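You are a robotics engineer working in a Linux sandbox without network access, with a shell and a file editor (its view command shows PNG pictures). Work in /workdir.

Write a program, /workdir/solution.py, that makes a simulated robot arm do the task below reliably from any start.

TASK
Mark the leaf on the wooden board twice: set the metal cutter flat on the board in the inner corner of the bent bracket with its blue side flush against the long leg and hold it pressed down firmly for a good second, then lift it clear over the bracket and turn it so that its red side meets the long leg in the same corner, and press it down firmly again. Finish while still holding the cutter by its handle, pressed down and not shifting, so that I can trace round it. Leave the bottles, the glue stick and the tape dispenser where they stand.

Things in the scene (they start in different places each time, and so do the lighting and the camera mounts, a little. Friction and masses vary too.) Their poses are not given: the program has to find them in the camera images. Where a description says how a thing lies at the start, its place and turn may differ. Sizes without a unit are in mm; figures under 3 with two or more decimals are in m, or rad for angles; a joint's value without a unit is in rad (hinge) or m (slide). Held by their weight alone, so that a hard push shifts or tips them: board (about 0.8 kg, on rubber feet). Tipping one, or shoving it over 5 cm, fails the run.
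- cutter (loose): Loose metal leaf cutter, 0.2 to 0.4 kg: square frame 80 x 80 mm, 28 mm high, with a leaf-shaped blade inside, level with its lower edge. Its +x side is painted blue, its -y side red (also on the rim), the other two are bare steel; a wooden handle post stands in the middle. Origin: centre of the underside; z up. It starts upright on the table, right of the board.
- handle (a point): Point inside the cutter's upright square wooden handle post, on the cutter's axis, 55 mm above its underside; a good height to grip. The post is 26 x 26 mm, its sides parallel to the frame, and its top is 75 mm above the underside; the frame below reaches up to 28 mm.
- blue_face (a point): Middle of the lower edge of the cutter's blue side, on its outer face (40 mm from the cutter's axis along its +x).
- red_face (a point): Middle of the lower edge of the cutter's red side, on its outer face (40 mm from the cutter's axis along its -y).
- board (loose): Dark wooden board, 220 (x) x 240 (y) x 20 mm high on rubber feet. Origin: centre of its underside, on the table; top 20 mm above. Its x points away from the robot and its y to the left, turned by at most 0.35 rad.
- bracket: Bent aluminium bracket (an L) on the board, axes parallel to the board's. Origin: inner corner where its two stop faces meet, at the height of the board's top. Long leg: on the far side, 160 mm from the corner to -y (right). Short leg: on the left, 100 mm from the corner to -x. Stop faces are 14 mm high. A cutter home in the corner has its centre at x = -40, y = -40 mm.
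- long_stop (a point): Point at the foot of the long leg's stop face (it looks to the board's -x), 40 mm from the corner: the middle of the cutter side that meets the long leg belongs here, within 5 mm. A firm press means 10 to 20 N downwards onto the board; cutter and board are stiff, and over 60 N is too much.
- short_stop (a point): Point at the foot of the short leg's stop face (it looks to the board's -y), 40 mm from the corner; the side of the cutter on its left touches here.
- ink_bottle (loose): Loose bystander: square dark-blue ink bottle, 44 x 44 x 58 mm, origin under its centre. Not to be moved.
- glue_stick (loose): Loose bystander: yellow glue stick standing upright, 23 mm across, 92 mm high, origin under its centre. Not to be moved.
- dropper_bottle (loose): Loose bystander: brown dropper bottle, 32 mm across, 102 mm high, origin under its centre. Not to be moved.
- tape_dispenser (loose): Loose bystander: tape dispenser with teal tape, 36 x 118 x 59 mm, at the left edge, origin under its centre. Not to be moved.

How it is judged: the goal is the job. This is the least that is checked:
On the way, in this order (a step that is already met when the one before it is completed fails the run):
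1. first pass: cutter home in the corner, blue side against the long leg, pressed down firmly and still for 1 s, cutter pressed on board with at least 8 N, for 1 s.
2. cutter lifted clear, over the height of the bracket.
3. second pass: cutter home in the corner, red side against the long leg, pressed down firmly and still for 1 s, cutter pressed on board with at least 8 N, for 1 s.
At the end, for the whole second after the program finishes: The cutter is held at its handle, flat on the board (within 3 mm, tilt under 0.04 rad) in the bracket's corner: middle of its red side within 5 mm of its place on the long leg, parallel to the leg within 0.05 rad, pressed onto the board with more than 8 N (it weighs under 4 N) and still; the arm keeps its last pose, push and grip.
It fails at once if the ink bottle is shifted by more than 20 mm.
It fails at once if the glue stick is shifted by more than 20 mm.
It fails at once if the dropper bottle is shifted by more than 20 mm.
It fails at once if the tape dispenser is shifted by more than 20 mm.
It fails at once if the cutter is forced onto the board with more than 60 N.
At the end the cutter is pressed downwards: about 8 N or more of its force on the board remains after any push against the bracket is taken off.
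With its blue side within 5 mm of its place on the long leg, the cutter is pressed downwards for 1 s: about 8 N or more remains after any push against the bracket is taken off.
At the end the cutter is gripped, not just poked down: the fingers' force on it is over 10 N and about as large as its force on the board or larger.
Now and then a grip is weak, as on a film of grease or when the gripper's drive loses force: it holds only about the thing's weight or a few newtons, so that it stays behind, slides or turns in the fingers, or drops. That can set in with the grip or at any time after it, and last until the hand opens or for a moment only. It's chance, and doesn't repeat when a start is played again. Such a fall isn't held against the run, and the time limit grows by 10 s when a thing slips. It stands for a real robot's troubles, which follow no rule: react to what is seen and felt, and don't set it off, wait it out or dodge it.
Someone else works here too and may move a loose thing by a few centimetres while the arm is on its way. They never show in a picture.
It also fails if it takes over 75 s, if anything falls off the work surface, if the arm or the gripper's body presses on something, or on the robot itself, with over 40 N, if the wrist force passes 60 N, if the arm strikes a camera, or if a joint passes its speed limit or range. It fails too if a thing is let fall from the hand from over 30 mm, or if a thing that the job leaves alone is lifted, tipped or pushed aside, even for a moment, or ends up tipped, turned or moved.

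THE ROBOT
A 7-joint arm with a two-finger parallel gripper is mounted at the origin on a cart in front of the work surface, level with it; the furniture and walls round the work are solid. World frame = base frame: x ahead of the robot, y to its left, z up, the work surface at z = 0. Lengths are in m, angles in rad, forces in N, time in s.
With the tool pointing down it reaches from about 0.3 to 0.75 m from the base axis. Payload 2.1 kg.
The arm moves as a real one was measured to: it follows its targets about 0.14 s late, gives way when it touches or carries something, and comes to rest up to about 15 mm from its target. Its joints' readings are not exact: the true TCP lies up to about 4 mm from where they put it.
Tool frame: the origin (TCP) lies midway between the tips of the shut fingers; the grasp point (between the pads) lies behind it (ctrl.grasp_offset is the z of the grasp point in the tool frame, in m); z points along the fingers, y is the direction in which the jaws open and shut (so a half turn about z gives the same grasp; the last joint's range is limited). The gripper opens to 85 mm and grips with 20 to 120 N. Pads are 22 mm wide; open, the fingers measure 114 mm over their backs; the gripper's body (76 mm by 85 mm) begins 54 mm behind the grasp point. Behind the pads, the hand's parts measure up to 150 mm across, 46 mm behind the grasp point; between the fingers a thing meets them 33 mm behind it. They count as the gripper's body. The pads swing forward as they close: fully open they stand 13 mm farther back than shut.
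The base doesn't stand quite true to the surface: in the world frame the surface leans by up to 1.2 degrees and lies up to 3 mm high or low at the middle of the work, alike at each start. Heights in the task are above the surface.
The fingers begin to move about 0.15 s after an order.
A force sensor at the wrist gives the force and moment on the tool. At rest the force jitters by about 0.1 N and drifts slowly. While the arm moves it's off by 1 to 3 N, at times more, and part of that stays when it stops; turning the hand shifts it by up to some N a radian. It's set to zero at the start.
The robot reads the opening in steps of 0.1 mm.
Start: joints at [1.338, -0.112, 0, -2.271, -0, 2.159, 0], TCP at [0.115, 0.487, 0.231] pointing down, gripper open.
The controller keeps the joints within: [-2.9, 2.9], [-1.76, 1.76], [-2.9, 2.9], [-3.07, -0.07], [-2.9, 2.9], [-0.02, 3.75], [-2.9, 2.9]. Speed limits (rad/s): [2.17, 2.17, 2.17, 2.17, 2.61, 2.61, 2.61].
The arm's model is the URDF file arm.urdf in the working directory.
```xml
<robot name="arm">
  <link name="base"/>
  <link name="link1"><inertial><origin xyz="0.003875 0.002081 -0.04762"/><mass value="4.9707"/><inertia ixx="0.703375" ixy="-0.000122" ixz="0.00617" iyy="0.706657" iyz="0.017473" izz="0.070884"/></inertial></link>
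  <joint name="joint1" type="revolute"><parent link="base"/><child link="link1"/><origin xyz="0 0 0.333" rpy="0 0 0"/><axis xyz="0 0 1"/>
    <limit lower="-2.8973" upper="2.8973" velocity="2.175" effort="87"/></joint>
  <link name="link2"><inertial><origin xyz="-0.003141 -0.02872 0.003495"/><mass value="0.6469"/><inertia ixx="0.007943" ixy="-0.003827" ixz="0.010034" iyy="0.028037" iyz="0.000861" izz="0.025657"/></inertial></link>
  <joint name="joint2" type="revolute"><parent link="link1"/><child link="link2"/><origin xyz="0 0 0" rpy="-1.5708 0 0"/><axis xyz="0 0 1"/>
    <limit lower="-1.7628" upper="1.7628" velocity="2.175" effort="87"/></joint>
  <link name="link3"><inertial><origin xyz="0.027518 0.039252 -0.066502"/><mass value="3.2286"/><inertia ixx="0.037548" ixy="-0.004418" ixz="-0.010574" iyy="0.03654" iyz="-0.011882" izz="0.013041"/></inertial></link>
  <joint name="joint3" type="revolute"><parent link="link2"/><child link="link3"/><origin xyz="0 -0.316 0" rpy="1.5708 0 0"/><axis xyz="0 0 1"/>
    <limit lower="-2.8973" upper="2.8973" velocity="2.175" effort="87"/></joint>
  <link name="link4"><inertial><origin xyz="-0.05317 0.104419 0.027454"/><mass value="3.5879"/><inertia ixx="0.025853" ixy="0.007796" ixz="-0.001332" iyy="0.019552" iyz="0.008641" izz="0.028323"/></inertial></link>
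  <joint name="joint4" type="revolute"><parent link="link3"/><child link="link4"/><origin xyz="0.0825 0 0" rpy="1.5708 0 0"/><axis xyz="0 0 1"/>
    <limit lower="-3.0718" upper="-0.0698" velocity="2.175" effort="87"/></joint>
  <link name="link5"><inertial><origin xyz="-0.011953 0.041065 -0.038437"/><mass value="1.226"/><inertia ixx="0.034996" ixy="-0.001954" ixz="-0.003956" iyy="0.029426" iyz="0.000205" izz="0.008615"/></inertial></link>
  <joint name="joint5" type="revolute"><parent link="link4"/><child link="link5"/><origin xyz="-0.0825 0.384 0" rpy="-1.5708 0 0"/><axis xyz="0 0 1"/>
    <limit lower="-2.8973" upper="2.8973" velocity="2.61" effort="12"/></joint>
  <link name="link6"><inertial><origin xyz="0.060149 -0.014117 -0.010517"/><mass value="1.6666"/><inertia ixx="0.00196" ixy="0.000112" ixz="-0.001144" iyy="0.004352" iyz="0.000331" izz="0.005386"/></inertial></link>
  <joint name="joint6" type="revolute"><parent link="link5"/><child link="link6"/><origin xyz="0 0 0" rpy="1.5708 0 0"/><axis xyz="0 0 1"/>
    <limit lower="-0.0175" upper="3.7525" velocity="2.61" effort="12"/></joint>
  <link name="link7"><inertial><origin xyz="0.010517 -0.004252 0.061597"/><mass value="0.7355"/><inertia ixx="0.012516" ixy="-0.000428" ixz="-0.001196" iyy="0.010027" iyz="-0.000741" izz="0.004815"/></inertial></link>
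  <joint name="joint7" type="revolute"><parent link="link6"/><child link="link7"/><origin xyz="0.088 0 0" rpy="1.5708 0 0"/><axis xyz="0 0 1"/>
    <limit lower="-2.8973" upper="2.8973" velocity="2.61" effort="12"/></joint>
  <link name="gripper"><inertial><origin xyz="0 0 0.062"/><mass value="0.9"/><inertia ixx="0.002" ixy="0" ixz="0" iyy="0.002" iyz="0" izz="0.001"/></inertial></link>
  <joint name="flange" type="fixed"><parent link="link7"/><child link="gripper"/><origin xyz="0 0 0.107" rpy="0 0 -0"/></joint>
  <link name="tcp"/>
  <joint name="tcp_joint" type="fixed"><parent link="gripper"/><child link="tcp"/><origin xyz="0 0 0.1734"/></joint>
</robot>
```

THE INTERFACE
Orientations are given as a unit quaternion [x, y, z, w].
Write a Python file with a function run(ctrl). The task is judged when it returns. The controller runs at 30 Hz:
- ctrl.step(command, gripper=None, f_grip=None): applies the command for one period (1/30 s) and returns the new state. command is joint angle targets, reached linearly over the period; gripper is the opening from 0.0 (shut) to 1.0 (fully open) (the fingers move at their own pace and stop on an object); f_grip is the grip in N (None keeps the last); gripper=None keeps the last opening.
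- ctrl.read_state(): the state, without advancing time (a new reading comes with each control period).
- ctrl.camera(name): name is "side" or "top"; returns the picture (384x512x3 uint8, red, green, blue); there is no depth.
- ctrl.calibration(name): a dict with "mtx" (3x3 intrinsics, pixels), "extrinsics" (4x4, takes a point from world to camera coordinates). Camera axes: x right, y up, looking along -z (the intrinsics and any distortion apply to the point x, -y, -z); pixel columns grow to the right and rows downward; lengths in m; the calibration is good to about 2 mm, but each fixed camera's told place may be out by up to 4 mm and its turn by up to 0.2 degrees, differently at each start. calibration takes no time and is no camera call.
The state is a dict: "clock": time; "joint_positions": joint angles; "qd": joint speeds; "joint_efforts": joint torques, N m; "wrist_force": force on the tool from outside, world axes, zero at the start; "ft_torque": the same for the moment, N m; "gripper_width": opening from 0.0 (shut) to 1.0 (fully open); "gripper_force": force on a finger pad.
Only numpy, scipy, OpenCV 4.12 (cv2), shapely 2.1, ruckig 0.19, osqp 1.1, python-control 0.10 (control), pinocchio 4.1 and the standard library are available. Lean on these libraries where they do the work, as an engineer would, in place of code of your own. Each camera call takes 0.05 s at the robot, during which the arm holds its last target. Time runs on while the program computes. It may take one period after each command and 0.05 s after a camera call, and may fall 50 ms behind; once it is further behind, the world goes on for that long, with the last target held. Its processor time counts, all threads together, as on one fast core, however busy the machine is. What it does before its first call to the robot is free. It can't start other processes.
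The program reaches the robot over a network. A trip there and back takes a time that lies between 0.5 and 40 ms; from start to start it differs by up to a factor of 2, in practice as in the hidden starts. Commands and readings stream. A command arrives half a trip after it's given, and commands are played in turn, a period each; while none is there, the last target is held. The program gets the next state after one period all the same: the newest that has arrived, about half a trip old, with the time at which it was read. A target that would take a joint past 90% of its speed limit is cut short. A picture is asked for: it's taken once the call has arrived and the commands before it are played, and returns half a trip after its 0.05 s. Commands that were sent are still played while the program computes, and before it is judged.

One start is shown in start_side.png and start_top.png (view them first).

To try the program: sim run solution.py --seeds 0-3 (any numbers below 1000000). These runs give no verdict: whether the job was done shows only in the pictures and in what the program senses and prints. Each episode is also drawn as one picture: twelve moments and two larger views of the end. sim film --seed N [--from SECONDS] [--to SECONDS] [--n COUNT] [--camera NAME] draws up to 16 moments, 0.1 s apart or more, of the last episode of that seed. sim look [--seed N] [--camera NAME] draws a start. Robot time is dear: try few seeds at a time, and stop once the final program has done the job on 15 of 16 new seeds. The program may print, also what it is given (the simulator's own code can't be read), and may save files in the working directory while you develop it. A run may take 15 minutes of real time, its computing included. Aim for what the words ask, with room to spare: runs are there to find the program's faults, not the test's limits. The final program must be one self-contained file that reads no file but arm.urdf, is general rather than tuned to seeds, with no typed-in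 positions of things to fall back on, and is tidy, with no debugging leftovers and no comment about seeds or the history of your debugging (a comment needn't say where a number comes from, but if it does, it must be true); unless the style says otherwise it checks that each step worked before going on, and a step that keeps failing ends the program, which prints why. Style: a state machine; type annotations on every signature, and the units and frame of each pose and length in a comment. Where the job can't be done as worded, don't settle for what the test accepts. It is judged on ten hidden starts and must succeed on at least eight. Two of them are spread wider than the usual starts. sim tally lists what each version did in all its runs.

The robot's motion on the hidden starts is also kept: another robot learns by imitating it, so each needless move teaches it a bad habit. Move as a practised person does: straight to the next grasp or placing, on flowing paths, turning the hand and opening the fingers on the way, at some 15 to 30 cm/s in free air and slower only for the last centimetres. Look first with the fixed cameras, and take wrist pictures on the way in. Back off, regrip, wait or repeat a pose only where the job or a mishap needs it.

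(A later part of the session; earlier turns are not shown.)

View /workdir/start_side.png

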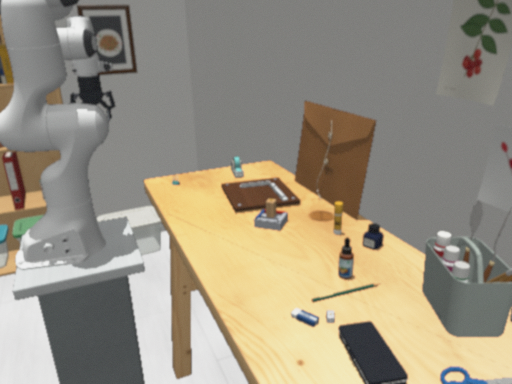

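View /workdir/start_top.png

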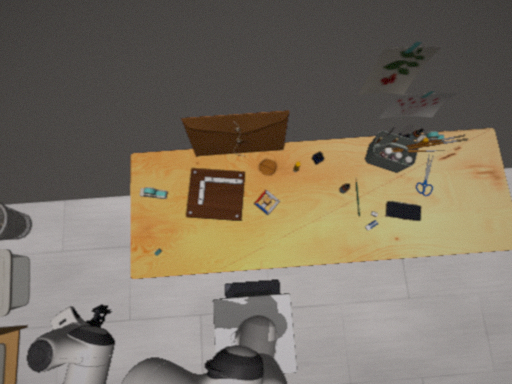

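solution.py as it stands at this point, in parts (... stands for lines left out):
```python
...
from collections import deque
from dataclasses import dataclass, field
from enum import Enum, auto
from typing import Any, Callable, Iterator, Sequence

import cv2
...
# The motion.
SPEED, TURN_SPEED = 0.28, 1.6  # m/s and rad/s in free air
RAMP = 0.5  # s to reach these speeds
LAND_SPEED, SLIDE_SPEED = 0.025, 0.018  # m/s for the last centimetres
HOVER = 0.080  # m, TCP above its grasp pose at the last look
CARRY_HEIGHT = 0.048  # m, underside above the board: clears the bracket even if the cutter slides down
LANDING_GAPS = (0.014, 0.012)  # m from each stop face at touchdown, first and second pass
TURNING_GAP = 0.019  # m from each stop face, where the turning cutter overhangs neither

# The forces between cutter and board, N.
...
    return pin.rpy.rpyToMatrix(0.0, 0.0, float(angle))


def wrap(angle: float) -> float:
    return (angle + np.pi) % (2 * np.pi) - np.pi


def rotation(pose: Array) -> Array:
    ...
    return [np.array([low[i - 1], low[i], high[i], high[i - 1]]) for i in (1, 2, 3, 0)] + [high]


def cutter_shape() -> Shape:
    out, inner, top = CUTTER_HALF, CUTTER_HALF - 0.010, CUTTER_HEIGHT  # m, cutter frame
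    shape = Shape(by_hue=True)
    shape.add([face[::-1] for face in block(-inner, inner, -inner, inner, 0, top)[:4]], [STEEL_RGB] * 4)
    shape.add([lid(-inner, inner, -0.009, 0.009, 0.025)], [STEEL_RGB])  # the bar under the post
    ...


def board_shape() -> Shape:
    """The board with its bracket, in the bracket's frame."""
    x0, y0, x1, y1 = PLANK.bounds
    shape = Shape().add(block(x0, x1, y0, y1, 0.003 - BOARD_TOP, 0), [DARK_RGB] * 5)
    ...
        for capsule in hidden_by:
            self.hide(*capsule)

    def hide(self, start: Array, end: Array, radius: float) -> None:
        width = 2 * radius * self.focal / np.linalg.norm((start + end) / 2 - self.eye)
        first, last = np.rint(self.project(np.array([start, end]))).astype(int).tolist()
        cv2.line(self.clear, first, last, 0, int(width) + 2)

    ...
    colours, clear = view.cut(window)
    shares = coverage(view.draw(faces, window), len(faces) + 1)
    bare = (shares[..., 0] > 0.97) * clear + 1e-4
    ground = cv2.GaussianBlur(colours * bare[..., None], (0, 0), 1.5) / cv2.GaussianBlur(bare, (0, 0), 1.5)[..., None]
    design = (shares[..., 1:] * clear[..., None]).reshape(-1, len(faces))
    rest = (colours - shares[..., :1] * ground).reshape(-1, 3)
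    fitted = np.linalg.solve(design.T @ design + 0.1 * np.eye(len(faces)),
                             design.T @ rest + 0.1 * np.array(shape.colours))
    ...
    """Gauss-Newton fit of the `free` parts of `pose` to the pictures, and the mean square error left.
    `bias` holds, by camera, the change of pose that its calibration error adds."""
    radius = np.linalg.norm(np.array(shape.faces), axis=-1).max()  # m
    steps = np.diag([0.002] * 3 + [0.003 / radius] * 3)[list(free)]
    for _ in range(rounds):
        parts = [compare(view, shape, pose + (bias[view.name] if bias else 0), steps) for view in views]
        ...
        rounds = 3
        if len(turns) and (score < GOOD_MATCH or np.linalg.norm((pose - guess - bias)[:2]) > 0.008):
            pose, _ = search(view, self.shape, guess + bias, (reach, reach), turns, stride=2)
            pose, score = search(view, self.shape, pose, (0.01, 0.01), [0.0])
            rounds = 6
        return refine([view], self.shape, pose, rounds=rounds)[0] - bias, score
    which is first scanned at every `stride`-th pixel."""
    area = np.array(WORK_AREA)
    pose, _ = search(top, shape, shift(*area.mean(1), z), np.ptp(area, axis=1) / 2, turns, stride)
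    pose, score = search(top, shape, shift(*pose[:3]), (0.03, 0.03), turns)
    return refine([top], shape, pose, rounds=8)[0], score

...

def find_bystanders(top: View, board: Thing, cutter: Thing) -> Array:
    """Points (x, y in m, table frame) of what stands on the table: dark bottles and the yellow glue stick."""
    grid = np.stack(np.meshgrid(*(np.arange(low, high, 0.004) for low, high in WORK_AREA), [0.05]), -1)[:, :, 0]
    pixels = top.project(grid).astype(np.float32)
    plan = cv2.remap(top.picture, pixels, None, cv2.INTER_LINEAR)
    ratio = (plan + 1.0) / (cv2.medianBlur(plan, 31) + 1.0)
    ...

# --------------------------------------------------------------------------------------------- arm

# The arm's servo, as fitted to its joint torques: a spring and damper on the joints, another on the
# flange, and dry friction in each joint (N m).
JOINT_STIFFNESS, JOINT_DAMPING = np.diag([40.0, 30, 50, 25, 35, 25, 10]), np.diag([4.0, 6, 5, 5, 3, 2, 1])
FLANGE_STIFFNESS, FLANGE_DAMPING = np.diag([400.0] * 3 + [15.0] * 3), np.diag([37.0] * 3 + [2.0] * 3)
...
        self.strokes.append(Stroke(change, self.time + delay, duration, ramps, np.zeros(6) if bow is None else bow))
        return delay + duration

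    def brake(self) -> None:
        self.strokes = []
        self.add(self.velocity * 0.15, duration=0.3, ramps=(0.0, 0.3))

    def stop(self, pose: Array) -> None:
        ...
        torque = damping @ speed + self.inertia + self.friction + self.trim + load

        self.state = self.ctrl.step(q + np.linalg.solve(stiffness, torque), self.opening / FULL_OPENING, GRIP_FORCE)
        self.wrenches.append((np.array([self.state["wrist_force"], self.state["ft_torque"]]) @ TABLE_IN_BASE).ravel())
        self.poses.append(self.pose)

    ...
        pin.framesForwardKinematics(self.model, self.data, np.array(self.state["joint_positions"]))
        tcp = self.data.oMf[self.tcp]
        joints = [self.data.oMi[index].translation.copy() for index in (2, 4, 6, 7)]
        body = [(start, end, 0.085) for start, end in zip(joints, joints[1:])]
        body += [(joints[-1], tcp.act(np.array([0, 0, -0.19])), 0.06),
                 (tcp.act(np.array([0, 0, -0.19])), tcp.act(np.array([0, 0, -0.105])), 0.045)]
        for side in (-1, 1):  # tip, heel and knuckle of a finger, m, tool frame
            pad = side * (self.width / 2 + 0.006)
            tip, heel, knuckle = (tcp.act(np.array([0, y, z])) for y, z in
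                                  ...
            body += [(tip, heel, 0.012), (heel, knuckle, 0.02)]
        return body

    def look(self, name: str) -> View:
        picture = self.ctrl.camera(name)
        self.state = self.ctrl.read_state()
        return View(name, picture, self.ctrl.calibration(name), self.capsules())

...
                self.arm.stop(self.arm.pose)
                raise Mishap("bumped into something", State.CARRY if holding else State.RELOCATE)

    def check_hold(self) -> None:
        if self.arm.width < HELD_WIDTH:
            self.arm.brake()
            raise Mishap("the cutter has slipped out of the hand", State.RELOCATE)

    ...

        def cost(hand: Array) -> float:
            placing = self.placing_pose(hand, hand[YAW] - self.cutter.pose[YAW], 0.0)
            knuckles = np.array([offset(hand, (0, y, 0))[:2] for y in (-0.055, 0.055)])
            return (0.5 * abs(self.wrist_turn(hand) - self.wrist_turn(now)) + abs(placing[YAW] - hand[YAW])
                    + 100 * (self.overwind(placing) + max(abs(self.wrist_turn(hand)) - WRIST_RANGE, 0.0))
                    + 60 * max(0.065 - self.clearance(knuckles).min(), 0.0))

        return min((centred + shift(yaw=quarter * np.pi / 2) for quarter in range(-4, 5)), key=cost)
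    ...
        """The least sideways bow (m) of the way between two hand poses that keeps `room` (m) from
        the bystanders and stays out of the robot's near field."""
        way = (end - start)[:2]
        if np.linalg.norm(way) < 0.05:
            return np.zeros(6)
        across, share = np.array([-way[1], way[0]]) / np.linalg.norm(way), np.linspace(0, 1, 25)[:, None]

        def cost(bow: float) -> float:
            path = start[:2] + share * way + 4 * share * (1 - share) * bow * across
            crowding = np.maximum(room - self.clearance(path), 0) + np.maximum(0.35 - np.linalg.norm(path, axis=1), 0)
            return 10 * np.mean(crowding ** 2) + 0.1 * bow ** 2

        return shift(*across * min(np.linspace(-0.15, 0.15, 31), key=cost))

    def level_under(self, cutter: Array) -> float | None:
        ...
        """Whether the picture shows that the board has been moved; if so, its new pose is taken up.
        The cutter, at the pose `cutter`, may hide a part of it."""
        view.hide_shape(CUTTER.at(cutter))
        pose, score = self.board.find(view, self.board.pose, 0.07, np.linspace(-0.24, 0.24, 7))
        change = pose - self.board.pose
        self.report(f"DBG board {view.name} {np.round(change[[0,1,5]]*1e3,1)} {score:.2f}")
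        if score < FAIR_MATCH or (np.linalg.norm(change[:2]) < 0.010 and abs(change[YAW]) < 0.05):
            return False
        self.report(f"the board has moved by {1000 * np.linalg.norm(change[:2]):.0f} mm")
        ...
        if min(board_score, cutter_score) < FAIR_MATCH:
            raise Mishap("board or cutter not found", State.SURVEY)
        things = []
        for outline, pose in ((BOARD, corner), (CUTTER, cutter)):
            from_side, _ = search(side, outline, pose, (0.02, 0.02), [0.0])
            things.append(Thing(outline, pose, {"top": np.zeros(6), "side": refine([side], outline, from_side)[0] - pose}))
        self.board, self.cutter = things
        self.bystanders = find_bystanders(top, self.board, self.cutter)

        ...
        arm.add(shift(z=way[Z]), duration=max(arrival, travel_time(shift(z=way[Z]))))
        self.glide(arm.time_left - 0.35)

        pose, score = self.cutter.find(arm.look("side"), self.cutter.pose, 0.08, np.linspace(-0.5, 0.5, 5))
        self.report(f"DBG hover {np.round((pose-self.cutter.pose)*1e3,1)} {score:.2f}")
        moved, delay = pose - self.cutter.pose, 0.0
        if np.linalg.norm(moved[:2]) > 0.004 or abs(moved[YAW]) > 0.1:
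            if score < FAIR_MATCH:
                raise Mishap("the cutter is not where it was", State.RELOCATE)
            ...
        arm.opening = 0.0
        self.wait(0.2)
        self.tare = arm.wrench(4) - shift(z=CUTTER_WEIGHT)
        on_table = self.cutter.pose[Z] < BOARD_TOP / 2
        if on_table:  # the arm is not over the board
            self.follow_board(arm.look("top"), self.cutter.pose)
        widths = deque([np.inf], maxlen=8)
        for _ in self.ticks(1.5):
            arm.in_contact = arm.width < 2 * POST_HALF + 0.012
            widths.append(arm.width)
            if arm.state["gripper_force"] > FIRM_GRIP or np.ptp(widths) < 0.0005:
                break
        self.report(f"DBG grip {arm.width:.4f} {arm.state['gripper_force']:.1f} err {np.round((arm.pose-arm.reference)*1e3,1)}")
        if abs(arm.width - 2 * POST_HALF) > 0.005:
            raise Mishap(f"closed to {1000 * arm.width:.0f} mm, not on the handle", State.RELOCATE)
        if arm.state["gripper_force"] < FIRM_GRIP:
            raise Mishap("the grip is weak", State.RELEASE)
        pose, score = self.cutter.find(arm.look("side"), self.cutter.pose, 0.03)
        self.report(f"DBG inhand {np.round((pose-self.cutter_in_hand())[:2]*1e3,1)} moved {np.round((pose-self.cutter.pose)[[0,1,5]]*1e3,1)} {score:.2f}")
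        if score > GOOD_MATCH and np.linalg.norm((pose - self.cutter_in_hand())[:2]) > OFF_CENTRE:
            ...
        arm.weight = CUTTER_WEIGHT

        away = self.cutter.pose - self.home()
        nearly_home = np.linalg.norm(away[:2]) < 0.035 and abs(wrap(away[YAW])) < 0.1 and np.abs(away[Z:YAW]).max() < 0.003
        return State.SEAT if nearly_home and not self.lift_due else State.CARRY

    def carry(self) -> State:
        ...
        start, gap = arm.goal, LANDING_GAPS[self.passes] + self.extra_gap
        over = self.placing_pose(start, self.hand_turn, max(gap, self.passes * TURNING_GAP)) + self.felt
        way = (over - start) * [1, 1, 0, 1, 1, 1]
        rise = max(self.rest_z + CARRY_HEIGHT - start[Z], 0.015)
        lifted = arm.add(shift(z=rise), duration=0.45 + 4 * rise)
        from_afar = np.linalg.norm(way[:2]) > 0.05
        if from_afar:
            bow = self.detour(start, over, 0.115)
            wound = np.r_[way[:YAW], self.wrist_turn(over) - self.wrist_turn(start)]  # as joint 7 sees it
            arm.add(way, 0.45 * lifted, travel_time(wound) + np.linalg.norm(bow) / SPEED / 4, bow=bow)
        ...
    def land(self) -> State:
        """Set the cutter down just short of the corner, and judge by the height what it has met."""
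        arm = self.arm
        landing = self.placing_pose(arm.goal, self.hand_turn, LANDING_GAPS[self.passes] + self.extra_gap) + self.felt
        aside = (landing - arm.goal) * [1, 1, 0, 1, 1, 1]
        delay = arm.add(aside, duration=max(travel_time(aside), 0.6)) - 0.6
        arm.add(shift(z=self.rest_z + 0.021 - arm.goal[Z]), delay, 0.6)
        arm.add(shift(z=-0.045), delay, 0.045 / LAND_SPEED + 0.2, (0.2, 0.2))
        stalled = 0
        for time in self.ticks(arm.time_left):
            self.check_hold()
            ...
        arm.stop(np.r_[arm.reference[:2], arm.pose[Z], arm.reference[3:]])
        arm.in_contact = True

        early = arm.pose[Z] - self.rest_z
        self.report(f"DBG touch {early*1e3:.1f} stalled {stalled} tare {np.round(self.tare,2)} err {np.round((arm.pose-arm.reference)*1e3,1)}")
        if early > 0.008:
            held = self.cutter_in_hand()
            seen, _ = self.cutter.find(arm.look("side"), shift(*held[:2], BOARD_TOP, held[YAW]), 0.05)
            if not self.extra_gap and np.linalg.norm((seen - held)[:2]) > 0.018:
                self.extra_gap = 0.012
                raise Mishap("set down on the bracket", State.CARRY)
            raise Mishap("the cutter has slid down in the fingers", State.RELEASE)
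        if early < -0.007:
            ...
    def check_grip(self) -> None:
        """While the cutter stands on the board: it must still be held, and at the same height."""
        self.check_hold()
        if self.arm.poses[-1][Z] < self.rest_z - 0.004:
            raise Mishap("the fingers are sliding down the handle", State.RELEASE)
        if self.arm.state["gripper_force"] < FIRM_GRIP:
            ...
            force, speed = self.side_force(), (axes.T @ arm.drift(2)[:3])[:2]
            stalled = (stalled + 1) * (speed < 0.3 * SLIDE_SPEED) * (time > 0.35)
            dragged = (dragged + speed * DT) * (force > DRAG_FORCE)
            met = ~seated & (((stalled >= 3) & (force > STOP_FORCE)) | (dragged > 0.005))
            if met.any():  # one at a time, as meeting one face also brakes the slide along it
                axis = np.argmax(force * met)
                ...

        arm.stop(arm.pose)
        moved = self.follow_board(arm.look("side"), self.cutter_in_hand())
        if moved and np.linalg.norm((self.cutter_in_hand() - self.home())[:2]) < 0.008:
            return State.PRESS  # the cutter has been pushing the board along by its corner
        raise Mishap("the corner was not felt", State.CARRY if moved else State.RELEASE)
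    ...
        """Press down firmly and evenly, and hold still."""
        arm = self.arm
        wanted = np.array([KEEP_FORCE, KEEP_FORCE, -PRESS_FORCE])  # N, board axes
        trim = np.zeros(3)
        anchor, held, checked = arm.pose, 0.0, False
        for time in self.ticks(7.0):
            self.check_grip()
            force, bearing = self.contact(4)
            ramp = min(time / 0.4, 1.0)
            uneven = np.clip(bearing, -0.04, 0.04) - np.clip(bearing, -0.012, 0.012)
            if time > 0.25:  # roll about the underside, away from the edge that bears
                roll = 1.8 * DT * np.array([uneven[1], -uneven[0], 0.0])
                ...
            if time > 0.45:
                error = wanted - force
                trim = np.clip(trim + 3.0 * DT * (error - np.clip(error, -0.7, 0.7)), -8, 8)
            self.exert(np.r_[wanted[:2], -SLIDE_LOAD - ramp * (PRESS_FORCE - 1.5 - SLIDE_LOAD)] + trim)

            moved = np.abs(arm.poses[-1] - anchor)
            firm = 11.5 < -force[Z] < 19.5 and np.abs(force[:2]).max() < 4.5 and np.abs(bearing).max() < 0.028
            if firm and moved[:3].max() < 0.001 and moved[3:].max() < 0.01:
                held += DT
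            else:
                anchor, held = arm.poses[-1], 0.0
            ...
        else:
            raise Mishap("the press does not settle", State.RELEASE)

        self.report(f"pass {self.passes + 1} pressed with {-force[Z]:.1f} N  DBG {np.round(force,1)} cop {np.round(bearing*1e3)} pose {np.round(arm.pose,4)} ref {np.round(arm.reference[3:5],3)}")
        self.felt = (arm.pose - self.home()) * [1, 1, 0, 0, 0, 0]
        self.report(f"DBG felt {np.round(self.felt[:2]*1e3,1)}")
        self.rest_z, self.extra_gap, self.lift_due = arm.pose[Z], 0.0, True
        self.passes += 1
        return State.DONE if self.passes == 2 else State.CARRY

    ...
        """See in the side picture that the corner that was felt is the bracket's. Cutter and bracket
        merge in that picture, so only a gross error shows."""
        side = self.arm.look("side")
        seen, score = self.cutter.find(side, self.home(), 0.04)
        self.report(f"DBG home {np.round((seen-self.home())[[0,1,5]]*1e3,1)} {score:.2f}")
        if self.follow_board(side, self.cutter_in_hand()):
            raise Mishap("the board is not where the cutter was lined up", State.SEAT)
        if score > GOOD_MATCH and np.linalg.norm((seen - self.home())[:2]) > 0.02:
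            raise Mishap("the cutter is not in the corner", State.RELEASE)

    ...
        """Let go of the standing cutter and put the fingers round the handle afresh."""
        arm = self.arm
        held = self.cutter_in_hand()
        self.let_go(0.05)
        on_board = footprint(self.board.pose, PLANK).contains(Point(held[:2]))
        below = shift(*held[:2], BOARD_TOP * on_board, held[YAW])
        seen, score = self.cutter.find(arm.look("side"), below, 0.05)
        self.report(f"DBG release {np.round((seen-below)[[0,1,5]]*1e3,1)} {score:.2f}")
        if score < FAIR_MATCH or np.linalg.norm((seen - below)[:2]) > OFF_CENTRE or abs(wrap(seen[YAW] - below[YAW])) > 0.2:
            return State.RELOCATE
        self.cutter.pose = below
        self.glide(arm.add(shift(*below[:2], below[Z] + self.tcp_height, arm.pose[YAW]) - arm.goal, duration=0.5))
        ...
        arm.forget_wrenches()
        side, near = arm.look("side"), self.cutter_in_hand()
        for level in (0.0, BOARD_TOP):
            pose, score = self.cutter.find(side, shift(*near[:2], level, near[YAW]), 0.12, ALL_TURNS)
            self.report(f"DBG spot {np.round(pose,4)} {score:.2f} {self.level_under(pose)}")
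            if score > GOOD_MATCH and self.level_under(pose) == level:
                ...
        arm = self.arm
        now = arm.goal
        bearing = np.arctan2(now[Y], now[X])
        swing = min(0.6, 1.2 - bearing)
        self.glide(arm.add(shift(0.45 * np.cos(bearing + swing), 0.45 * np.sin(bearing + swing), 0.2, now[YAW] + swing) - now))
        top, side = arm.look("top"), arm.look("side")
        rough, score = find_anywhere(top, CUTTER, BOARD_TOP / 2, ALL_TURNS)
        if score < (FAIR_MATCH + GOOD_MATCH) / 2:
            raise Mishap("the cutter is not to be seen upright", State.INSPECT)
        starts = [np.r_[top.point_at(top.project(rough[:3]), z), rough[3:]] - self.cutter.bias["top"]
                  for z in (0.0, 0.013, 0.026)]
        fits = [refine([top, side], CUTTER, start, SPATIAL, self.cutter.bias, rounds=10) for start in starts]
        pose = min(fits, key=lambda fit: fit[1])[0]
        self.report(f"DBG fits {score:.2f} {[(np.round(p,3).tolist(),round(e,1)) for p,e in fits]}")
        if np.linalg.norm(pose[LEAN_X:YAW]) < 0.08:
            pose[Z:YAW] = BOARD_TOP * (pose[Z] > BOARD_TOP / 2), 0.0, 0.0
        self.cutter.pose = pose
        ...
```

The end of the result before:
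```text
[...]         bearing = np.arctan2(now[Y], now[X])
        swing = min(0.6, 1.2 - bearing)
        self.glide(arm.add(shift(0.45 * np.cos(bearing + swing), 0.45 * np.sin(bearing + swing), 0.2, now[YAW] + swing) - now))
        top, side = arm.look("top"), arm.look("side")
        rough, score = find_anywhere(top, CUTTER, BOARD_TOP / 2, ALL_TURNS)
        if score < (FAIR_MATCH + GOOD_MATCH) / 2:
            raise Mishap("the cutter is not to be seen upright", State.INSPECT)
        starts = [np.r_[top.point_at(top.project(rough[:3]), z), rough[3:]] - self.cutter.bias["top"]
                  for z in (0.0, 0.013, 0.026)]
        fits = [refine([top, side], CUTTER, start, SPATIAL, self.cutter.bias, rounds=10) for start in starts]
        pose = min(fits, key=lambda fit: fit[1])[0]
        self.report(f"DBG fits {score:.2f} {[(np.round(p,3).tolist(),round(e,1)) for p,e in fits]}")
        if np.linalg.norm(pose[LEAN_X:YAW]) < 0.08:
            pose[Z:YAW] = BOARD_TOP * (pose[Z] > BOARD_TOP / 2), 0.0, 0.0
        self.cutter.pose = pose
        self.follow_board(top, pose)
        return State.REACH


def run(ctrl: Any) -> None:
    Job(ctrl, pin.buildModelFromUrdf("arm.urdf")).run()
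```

```bash
cd /workdir; python - <<'E'
import re
s=open('solution.py').read()
def R(a,b):
    global s
    assert s.count(a)==1,a
    s=s.replace(a,b)
def B(a,b,new):
    global s
    i=s.index(a);j=s.index(b,i);s=s[:i]+new+s[j:]
B('        self.report(f"pass {self.passes + 1}','        self.rest_z, self.extra_gap','''        self.felt = (arm.pose - self.home()) * [1, 1, 0, 0, 0, 0]
        self.report(f"pass {self.passes + 1} held at {-force[Z]:.1f} N; the corner was felt "
                    f"{1000 * self.felt[X]:+.0f}, {1000 * self.felt[Y]:+.0f} mm from where it was seen")
''')
s=''.join(l for l in s.splitlines(True) if 'DBG' not in l)
R("from typing import","from operator import itemgetter\nfrom typing import")
R("key=lambda fit: fit[1]","key=itemgetter(1)")
R("as fitted to its joint torques","matched to its joint torques")
R("# flange, and dry friction in each joint (N m).","# flange (table axes), and dry friction in each joint (N m).")
R("LAND_SPEED, SLIDE_SPEED = ","LAND_SPEED, SLIDE_SPEED = ")
R("TURNING_GAP = 0.019","CARRY_ROOM = 0.115  # m wanted between the carried cutter's axis and a bystander\nKNUCKLE, KNUCKLE_ROOM = 0.055, 0.065  # m from the hand's axis to a knuckle, and from there to a bystander\nNEAR_FIELD = 0.35  # m from the base axis, which paths keep out of\nTURNING_GAP = 0.019")
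R("self.detour(start, over, 0.115)","self.detour(start, over, CARRY_ROOM)")
R("for y in (-0.055, 0.055)","for y in (-KNUCKLE, KNUCKLE)")
R("max(0.065 - self","max(KNUCKLE_ROOM - self")
R('''            crowding = np.maximum(room - self.clearance(path), 0) + np.maximum(0.35 - np.linalg.norm(path, axis=1), 0)
''','''            crowding = (np.maximum(room - self.clearance(path), 0)
                        + np.maximum(NEAR_FIELD - np.linalg.norm(path, axis=1), 0))
''')
R("if np.linalg.norm(way) < 0.05:","if np.linalg.norm(way) < 0.05:  # m")
R("np.linspace(-0.15, 0.15, 31), key=cost))","np.linspace(-0.15, 0.15, 31), key=cost))  # m")
R("np.linspace(-0.24, 0.24, 7))","np.linspace(-0.24, 0.24, 7))  # m, rad")
R("abs(change[YAW]) < 0.05):","abs(change[YAW]) < 0.05):  # m, rad")
R('''            from_side, _ = search(side, outline, pose, (0.02, 0.02), [0.0])
            things.append(Thing(outline, pose, {"top": np.zeros(6), "side": refine([side], outline, from_side)[0] - pose}))
''','''            from_side, _ = search(side, shape, pose, (0.02, 0.02), [0.0])  # m
            from_side, _ = refine([side], shape, from_side)
            things.append(Thing(shape, pose, {"top": np.zeros(6), "side": from_side - pose}))
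''')
R("for outline, pose in ((BOARD","for shape, pose in ((BOARD")
R("np.linspace(-0.5, 0.5, 5))","np.linspace(-0.5, 0.5, 5))  # m, rad")
R("abs(moved[YAW]) > 0.1:","abs(moved[YAW]) > 0.1:  # m, rad")
R('''        on_table = self.cutter.pose[Z] < BOARD_TOP / 2
        if on_table:  # the arm is not over the board
''','''        if self.cutter.pose[Z] < BOARD_TOP / 2:  # on the table, so the arm does not hide the board
''')
R("2 * POST_HALF + 0.012\n","2 * POST_HALF + 0.012  # m\n")
R("np.ptp(widths) < 0.0005:","np.ptp(widths) < 0.0005:  # m")
R("2 * POST_HALF) > 0.005:","2 * POST_HALF) > 0.005:  # m")
R("self.cutter.pose, 0.03)","self.cutter.pose, 0.03)  # m")
B("        nearly_home = ","        return State.SEAT if",'''        flat_on_board = np.abs(away[Z:YAW]).max() < 0.003  # m and rad
        nearly_home = flat_on_board and np.abs(away[:2]).max() < 0.025 and abs(wrap(away[YAW])) < 0.1  # m, rad
''')
R("start[Z], 0.015)\n","start[Z], 0.015)  # m\n")
R("np.linalg.norm(way[:2]) > 0.05\n","np.linalg.norm(way[:2]) > 0.05  # m\n")
R('''        landing = self.placing_pose(arm.goal, self.hand_turn, LANDING_GAPS[self.passes] + self.extra_gap) + self.felt
        aside = (landing - arm.goal)''','''        landing = self.placing_pose(arm.goal, self.hand_turn, LANDING_GAPS[self.passes] + self.extra_gap)
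        aside = (landing + self.felt - arm.goal)''')
R('''        arm.add(shift(z=self.rest_z + 0.021 - arm.goal[Z]), delay, 0.6)
        arm.add(shift(z=-0.045), delay, 0.045 / LAND_SPEED + 0.2, (0.2, 0.2))
''','''        creep = 0.045  # m of slow descent, laid over a quick one, centred on the expected touchdown
        arm.add(shift(z=self.rest_z + creep / 2 - arm.goal[Z]), delay, 0.6)
        arm.add(shift(z=-creep), delay, creep / LAND_SPEED + 0.2, (0.2, 0.2))
''')
R("early = arm.pose[Z] - self.rest_z\n","early = arm.pose[Z] - self.rest_z  # m\n")
R("BOARD_TOP, held[YAW]), 0.05)","BOARD_TOP, held[YAW]), 0.05)  # m")
R("> 0.018:\n","> 0.018:  # m: it is not down on the board\n")
R("self.extra_gap = 0.012\n","self.extra_gap = 0.012  # m\n")
R("self.rest_z - 0.004:","self.rest_z - 0.004:  # m")
R("(dragged > 0.005))","(dragged > 0.005))  # periods, m")
R("[:2]) < 0.008:","[:2]) < 0.008:  # m")
R("        trim = np.zeros(3)\n","        trim = np.zeros(3)  # N, board axes: makes up for the joints' friction\n")
R("np.clip(bearing, -0.012, 0.012)","np.clip(bearing, -0.012, 0.012)  # m")
R("            self.exert(np.r_[wanted[:2], -SLIDE_LOAD - ramp * (PRESS_FORCE - 1.5 - SLIDE_LOAD)] + trim)","            load = SLIDE_LOAD + ramp * (0.9 * PRESS_FORCE - SLIDE_LOAD)  # N; the trim does the rest\n            self.exert(np.r_[wanted[:2], -load] + trim)")
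B("            firm = 11.5","                held += DT",'''            firm = 11.5 < -force[Z] < 19.5 and np.abs(force[:2]).max() < 4.5  # N
            flat = np.abs(bearing).max() < 0.7 * CUTTER_HALF
            if firm and flat and moved[:3].max() < 0.001 and moved[3:].max() < 0.01:  # m, rad
''')
R("self.home(), 0.04)","self.home(), 0.04)  # m")
R("[:2]) > 0.02:","[:2]) > 0.02:  # m")
R("self.let_go(0.05)","self.let_go(0.05)  # m")
B('''        seen, score = self.cutter.find(arm.look("side"), below''',"            return State.RELOCATE",'''        seen, score = self.cutter.find(arm.look("side"), below, 0.05)  # m
        away = seen - below
        if score < FAIR_MATCH or np.linalg.norm(away[:2]) > OFF_CENTRE or abs(away[YAW]) > 0.2:  # rad
''')
R("0.12, ALL_TURNS)","0.12, ALL_TURNS)  # m")
B("        swing = min(0.6","        top, side = arm.look",'''        swing = min(0.6, 1.2 - bearing)  # rad about the base, to the left
        aside = shift(*turn_z(bearing + swing) @ [0.45, 0.0, 0.2], now[YAW] + swing)  # m out and up
        self.glide(arm.add(aside - now))
''')
R("for z in (0.0, 0.013, 0.026)]","for z in (0.0, 0.013, 0.026)]  # m")
R('''        fits = [refine([top, side], CUTTER, start, SPATIAL, self.cutter.bias, rounds=10) for start in starts]''','''        fits = [refine([top, side], CUTTER, start, SPATIAL, self.cutter.bias, 10) for start in starts]''')
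R("[LEAN_X:YAW]) < 0.08:","[LEAN_X:YAW]) < 0.08:  # rad: it stands flat")
R("> 0.008):\n","> 0.008):  # m\n")
R("(0.01, 0.01), [0.0])","(0.01, 0.01), [0.0])  # m")
R("(0.03, 0.03), turns)","(0.03, 0.03), turns)  # m")
R("* 3)[list(free)]","* 3)[list(free)]  # m and rad")
R('''def wrap(angle: float) -> float:
''','''def wrap(angle: float) -> float:
    """`angle` (rad) brought into -pi to pi."""
''')
R('''radius: float) -> None:
''','''radius: float) -> None:
        """Mask a capsule (m, table frame)."""
''')
R('''def cutter_shape() -> Shape:
''','''def cutter_shape() -> Shape:
    """The cutter in its own frame (m)."""
''')
R("top = CUTTER_HALF, CUTTER_HALF - 0.010, CUTTER_HEIGHT  # m, cutter frame","top = CUTTER_HALF, CUTTER_HALF - 0.010, CUTTER_HEIGHT")
R("in the bracket's frame.\"\"\"","in the bracket's frame (m).\"\"\"")
R('''    def brake(self) -> None:
''','''    def brake(self) -> None:
        """Drop the strokes and come smoothly to rest."""
''')
R('''    def check_hold(self) -> None:
''','''    def check_hold(self) -> None:
        """The handle must still be between the pads."""
''')
R('''    def look(self, name: str) -> View:
''','''    def look(self, name: str) -> View:
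        """Take a picture with the camera `name`."""
''')
B("    grid = np.stack(","    pixels = top.project(grid)",'''    xs, ys = (np.arange(low, high, 0.004) for low, high in WORK_AREA)  # m
    grid = np.stack(np.meshgrid(xs, ys, [0.05]), -1)[:, :, 0]  # m, at about half a bystander's height
''')
R('''    ground = cv2.GaussianBlur(colours * bare[..., None], (0, 0), 1.5) / cv2.GaussianBlur(bare, (0, 0), 1.5)[..., None]
''','''    ground = cv2.GaussianBlur(colours * bare[..., None], (0, 0), 1.5)
    ground /= cv2.GaussianBlur(bare, (0, 0), 1.5)[..., None]
''')
R('''        self.wrenches.append((np.array([self.state["wrist_force"], self.state["ft_torque"]]) @ TABLE_IN_BASE).ravel())''','''        sensed = np.array([self.state["wrist_force"], self.state["ft_torque"]])  # base axes
        self.wrenches.append((sensed @ TABLE_IN_BASE).ravel())''')
R('''        body = [(start, end, 0.085) for start, end in zip(joints, joints[1:])]
        body += [(joints[-1], tcp.act(np.array([0, 0, -0.19])), 0.06),
                 (tcp.act(np.array([0, 0, -0.19])), tcp.act(np.array([0, 0, -0.105])), 0.045)]
''','''        flange, palm = (tcp.act(np.array([0, 0, z])) for z in (-0.19, -0.105))  # m, tool frame
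        body = [(start, end, 0.085) for start, end in zip(joints, joints[1:])]  # radii in m
        body += [(joints[-1], flange, 0.06), (flange, palm, 0.045)]
''')
open('solution.py','w').write(s)
E
awk 'length>120{print FILENAME": "FNR}' solution.py; python -m pyflakes solution.py 2>/dev/null; grep -n -i "dbg\|seed" solution.py; sed -n '1,75p' solution.py; sim run solution.py --seeds 1000-1007
```

```text
"""Mark the leaf twice: seat the cutter in the bracket's corner and press, blue side first, then red.

Units are m, rad, N, N m and s. Positions, poses, forces and moments are in the table frame unless a
comment names another: that is the robot's base frame, turned by the work surface's slight lean so
that the surface is z = 0. Picture coordinates are pixels (column, row).
A hand pose is the vector (x, y, z of the TCP, lean about x, lean about y, yaw); with no lean the
fingers point straight down. Its yaw is not wrapped, so it also tells how far joint 7 is wound.
"""
from __future__ import annotations

from collections import deque
from dataclasses import dataclass, field
from enum import Enum, auto
from operator import itemgetter
from typing import Any, Callable, Iterator, Sequence

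import cv2
import numpy as np
import pinocchio as pin
from shapely import Point, Polygon, box

Array = np.ndarray
cv2.setNumThreads(1)

DT = 1 / 30  # s, control period
X, Y, Z, LEAN_X, LEAN_Y, YAW = range(6)
PLANAR, SPATIAL = (X, Y, YAW), (X, Y, Z, LEAN_X, LEAN_Y, YAW)

TABLE_IN_BASE = pin.exp3(np.array([0.0095, 0.0, 0.0]))  # the surface's lean (rad), found by touch

# Sizes of the things, m, each in its own frame.
CUTTER_HALF, CUTTER_HEIGHT, POST_HALF, POST_TOP = 0.040, 0.028, 0.013, 0.075
BOARD_TOP, LONG_LEG, SHORT_LEG, STOP_HEIGHT, LEG_WIDTH = 0.020, 0.160, 0.100, 0.014, 0.022
PLANK = box(-0.160, -0.170, 0.060, 0.070)  # the board's outline in the bracket's frame
LEGS = box(0, -LONG_LEG, LEG_WIDTH, 0).union(box(-SHORT_LEG, 0, LEG_WIDTH, LEG_WIDTH))  # the bracket's, likewise
WORK_AREA = ((0.28, 0.76), (-0.55, 0.50))  # m, the x and y range that is searched

# The hand.
FULL_OPENING, APPROACH_OPENING = 0.085, 0.066  # m between the pads
HELD_WIDTH = 0.020  # m between the pads, below which the handle is not between them
GRIP_FORCE = 70.0  # N
FIRM_GRIP = 0.7 * GRIP_FORCE  # N on a pad, below which the grip is weak
CUTTER_WEIGHT = 3.0  # N, the middle of its range
GRIP_HEIGHT = 0.058  # m, grasp point above the cutter's underside
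OFF_CENTRE = 0.013  # m between the handle's axis and the hand's, beyond which it is gripped afresh
WRIST_RANGE = 2.6  # rad, the part of joint 7's range that plans may use

# The motion.
SPEED, TURN_SPEED = 0.28, 1.6  # m/s and rad/s in free air
RAMP = 0.5  # s to reach these speeds
LAND_SPEED, SLIDE_SPEED = 0.025, 0.018  # m/s for the last centimetres
HOVER = 0.080  # m, TCP above its grasp pose at the last look
CARRY_HEIGHT = 0.048  # m, underside above the board: clears the bracket even if the cutter slides down
LANDING_GAPS = (0.014, 0.012)  # m from each stop face at touchdown, first and second pass
CARRY_ROOM = 0.115  # m wanted between the carried cutter's axis and a bystander
KNUCKLE, KNUCKLE_ROOM = 0.055, 0.065  # m from the hand's axis to a knuckle, and from there to a bystander
NEAR_FIELD = 0.35  # m from the base axis, which paths keep out of
TURNING_GAP = 0.019  # m from each stop face, where the turning cutter overhangs neither

# The forces between cutter and board, N.
TOUCH_FORCE = 2.0  # tells a touchdown, if the hand stalls too
SLIDE_LOAD = 3.0  # downwards while sliding
STOP_FORCE = 1.8  # tells a stop face, if the hand stalls too; the board can slip at about 3 N
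DRAG_FORCE = 2.3  # more than sliding takes: moving on with this drags the board
KEEP_FORCE = 1.5  # against each stop face once it is met
PRESS_FORCE = 15.5
BUMP_FORCE, BUMP_MOMENT = 12.0, 0.9  # N and N m at the wrist that tell a collision in free air
LEAN_MOMENT = 3.0  # N m per rad that the hand's own weight adds at the wrist when it leans
PRESS_TIME = 1.4  # s

MAX_MISHAPS = 4  # per state
TIME_LIMIT = 72.0  # s


def turn_z(angle: float) -> Array:
seed 1000: ran (19.85 s, 0.92 s of it while the program computed)
  peaks (forces smoothed over 0.04 s; joint_speed as a share of its limit): {'wrist_N': 14.36, 'joint_speed': 0.62}; upsets: ['cutter was moved 30 mm at 3.3 s']
  printed:
      4.1 s  the cutter has moved by 30 mm
     12.5 s  pass 1 held at 15.1 N; the corner was felt -1, +1 mm from where it was seen
     18.5 s  pass 2 held at 13.9 N; the corner was felt -1, +1 mm from where it was seen
seed 1001: ran (19.87 s, 0.98 s of it while the program computed)
  peaks (forces smoothed over 0.04 s; joint_speed as a share of its limit): {'wrist_N': 13.46, 'joint_speed': 0.63}; upsets: ['cutter was moved 31 mm at 3.8 s']
  printed:
      4.3 s  the cutter has moved by 31 mm
     12.0 s  pass 1 held at 16.5 N; the corner was felt +3, +7 mm from where it was seen
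     18.6 s  pass 2 held at 14.7 N; the corner was felt -2, +11 mm from where it was seen
seed 1002: ran (19.6 s, 1.11 s of it while the program computed)
  peaks (forces smoothed over 0.04 s; joint_speed as a share of its limit): {'wrist_N': 13.97, 'joint_speed': 0.62}
  printed:
     12.3 s  pass 1 held at 14.8 N; the corner was felt -2, +1 mm from where it was seen
     18.3 s  pass 2 held at 14.2 N; the corner was felt +2, +5 mm from where it was seen
seed 1003: ran (18.86 s, 1.02 s of it while the program computed)
  peaks (forces smoothed over 0.04 s; joint_speed as a share of its limit): {'wrist_N': 13.59, 'joint_speed': 0.63}; upsets: ['cutter was moved 34 mm at 3.3 s']
  printed:
      4.1 s  the cutter has moved by 35 mm
     11.9 s  pass 1 held at 16.4 N; the corner was felt -1, +4 mm from where it was seen
     17.6 s  pass 2 held at 15.3 N; the corner was felt -3, +1 mm from where it was seen
seed 1004: ran (19.74 s, 1.22 s of it while the program computed)
  peaks (forces smoothed over 0.04 s; joint_speed as a share of its limit): {'wrist_N': 14.28, 'joint_speed': 0.63}; upsets: ['cutter was moved 32 mm at 3.0 s']
  printed:
      3.6 s  the cutter has moved by 33 mm
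     11.5 s  pass 1 held at 15.1 N; the corner was felt -0, +5 mm from where it was seen
     18.4 s  pass 2 held at 14.8 N; the corner was felt +1, +6 mm from where it was seen
seed 1005: ran (19.64 s, 1.15 s of it while the program computed)
  peaks (forces smoothed over 0.04 s; joint_speed as a share of its limit): {'wrist_N': 14.58, 'joint_speed': 0.62}
  printed:
     12.2 s  pass 1 held at 14.8 N; the corner was felt +1, +2 mm from where it was seen
     18.3 s  pass 2 held at 16.0 N; the corner was felt +4, +6 mm from where it was seen
seed 1006: ran (19.82 s, 1.03 s of it while the program computed)
  peaks (forces smoothed over 0.04 s; joint_speed as a share of its limit): {'wrist_N': 13.88, 'joint_speed': 0.61}; upsets: ['cutter was moved 27 mm at 3.4 s']
  printed:
      4.0 s  the cutter has moved by 27 mm
     12.0 s  pass 1 held at 13.8 N; the corner was felt +0, +3 mm from where it was seen
     18.5 s  pass 2 held at 14.7 N; the corner was felt -0, +2 mm from where it was seen
seed 1007: ran (19.62 s, 0.46 s of it while the program computed)
  peaks (forces smoothed over 0.04 s; joint_speed as a share of its limit): {'wrist_N': 12.27, 'joint_speed': 0.63}; upsets: ['cutter was moved 19 mm at 3.0 s']
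  printed:
      3.8 s  the cutter has moved by 20 mm
     12.2 s  pass 1 held at 14.8 N; the corner was felt +1, +4 mm from where it was seen
     18.3 s  pass 2 held at 14.6 N; the corner was felt +0, +6 mm from where it was seen
seed 1000 drawn, picture: /workdir/pics/film_48_1000.png
seed 1001 drawn, picture: /workdir/pics/film_48_1001.png
seed 1002 drawn, picture: /workdir/pics/film_48_1002.png
seed 1003 drawn, picture: /workdir/pics/film_48_1003.png
seed 1004 drawn, picture: /workdir/pics/film_48_1004.png
seed 1005 drawn, picture: /workdir/pics/film_48_1005.png
seed 1006 drawn, picture: /workdir/pics/film_48_1006.png
seed 1007 drawn, picture: /workdir/pics/film_48_1007.png
8 run
```

View /workdir/pics/film_48_1001.png

```bash
cd /workdir; python - <<'E'
import pickle,numpy as np
for n in (21,25,27):
    L,I=pickle.load(open(f'data/r{n:03d}.pkl','rb'));t=np.array([0]+[l['clock'] for l in L]);d=np.diff(t);print(n,[(round(t[i],1),round(d[i],2)) for i in np.flatnonzero(d>.05)])
E
```

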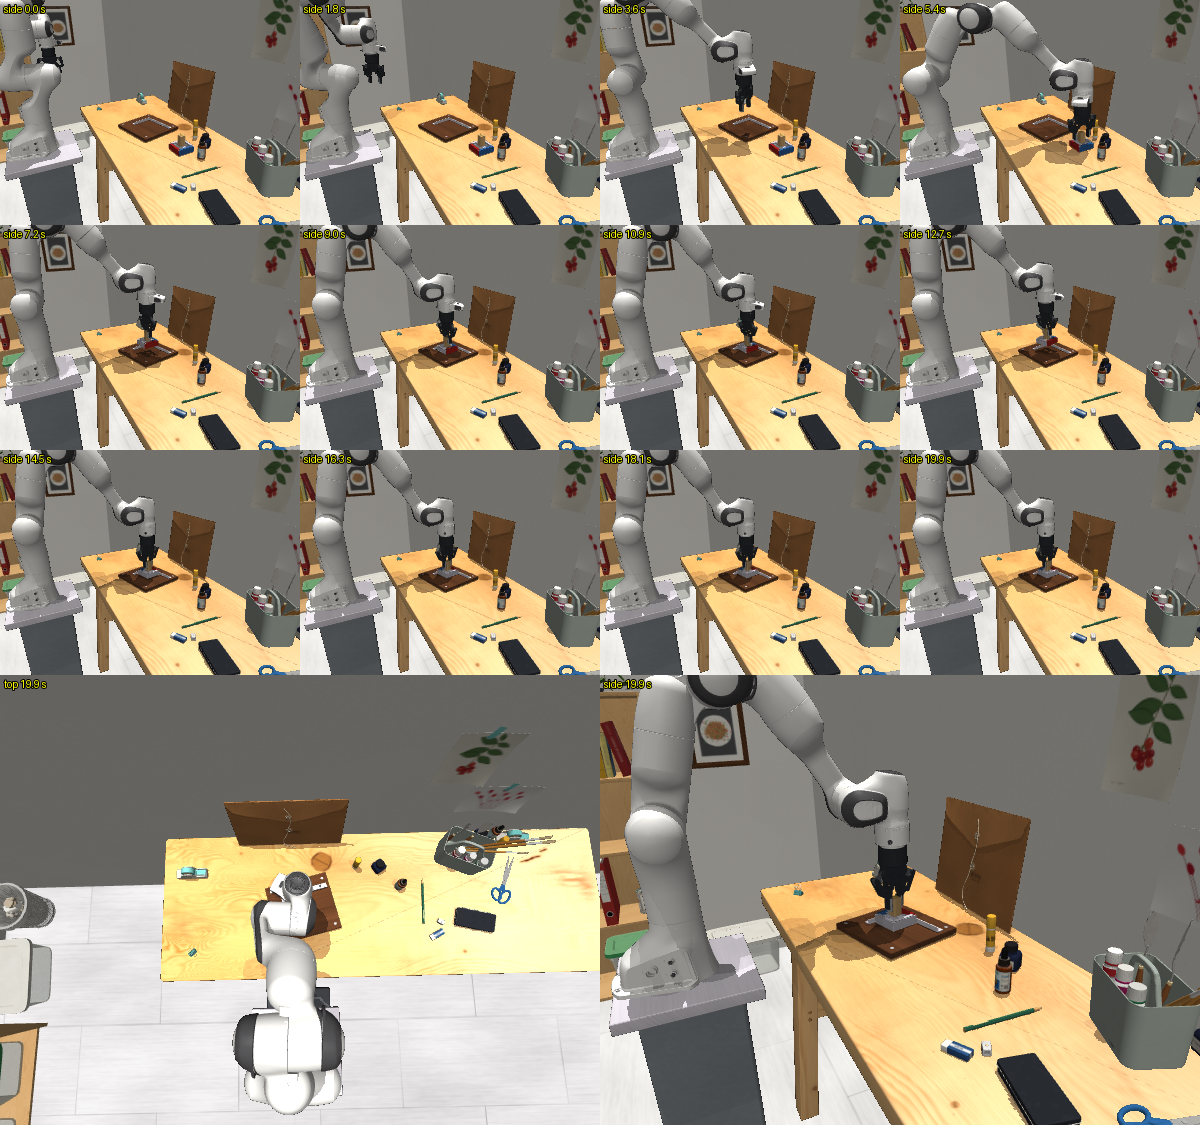

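```text
21 [(np.float64(0.0), np.float64(0.65)), (np.float64(3.6), np.float64(0.09)), (np.float64(4.7), np.float64(0.09)), (np.float64(4.9), np.float64(0.09)), (np.float64(7.1), np.float64(0.15)), (np.float64(8.9), np.float64(0.52)), (np.float64(11.3), np.float64(0.1)), (np.float64(12.4), np.float64(0.1)), (np.float64(12.7), np.float64(0.1)), (np.float64(14.6), np.float64(0.19)), (np.float64(18.4), np.float64(0.2)), (np.float64(24.5), np.float64(0.21))]
25 [(np.float64(0.0), np.float64(0.62)), (np.float64(3.6), np.float64(0.09)), (np.float64(4.6), np.float64(0.1)), (np.float64(4.9), np.float64(0.1)), (np.float64(6.7), np.float64(0.09)), (np.float64(7.3), np.float64(0.09)), (np.float64(8.0), np.float64(0.1)), (np.float64(8.6), np.float64(0.09)), (np.float64(9.1), np.float64(0.09)), (np.float64(10.0), np.float64(0.18)), (np.float64(12.0), np.float64(0.52)), (np.float64(13.9), np.float64(0.09)), (np.float64(15.3), np.float64(0.1)), (np.float64(16.0), np.float64(0.09)), (np.float64(20.3), np.float64(0.09)), (np.float64(26.4), np.float64(0.1))]
27 [(np.float64(0.0), np.float64(0.62)), (np.float64(3.5), np.float64(0.09)), (np.float64(4.6), np.float64(0.09)), (np.float64(4.9), np.float64(0.1)), (np.float64(6.8), np.float64(0.1)), (np.float64(10.5), np.float64(0.22)), (np.float64(13.7), np.float64(0.09)), (np.float64(14.2), np.float64(0.09)), (np.float64(17.5), np.float64(0.1)), (np.float64(18.5), np.float64(0.14)), (np.float64(18.7), np.float64(0.09)), (np.float64(20.0), np.float64(0.09)), (np.float64(21.7), np.float64(0.1)), (np.float64(25.8), np.float64(0.23))]
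```

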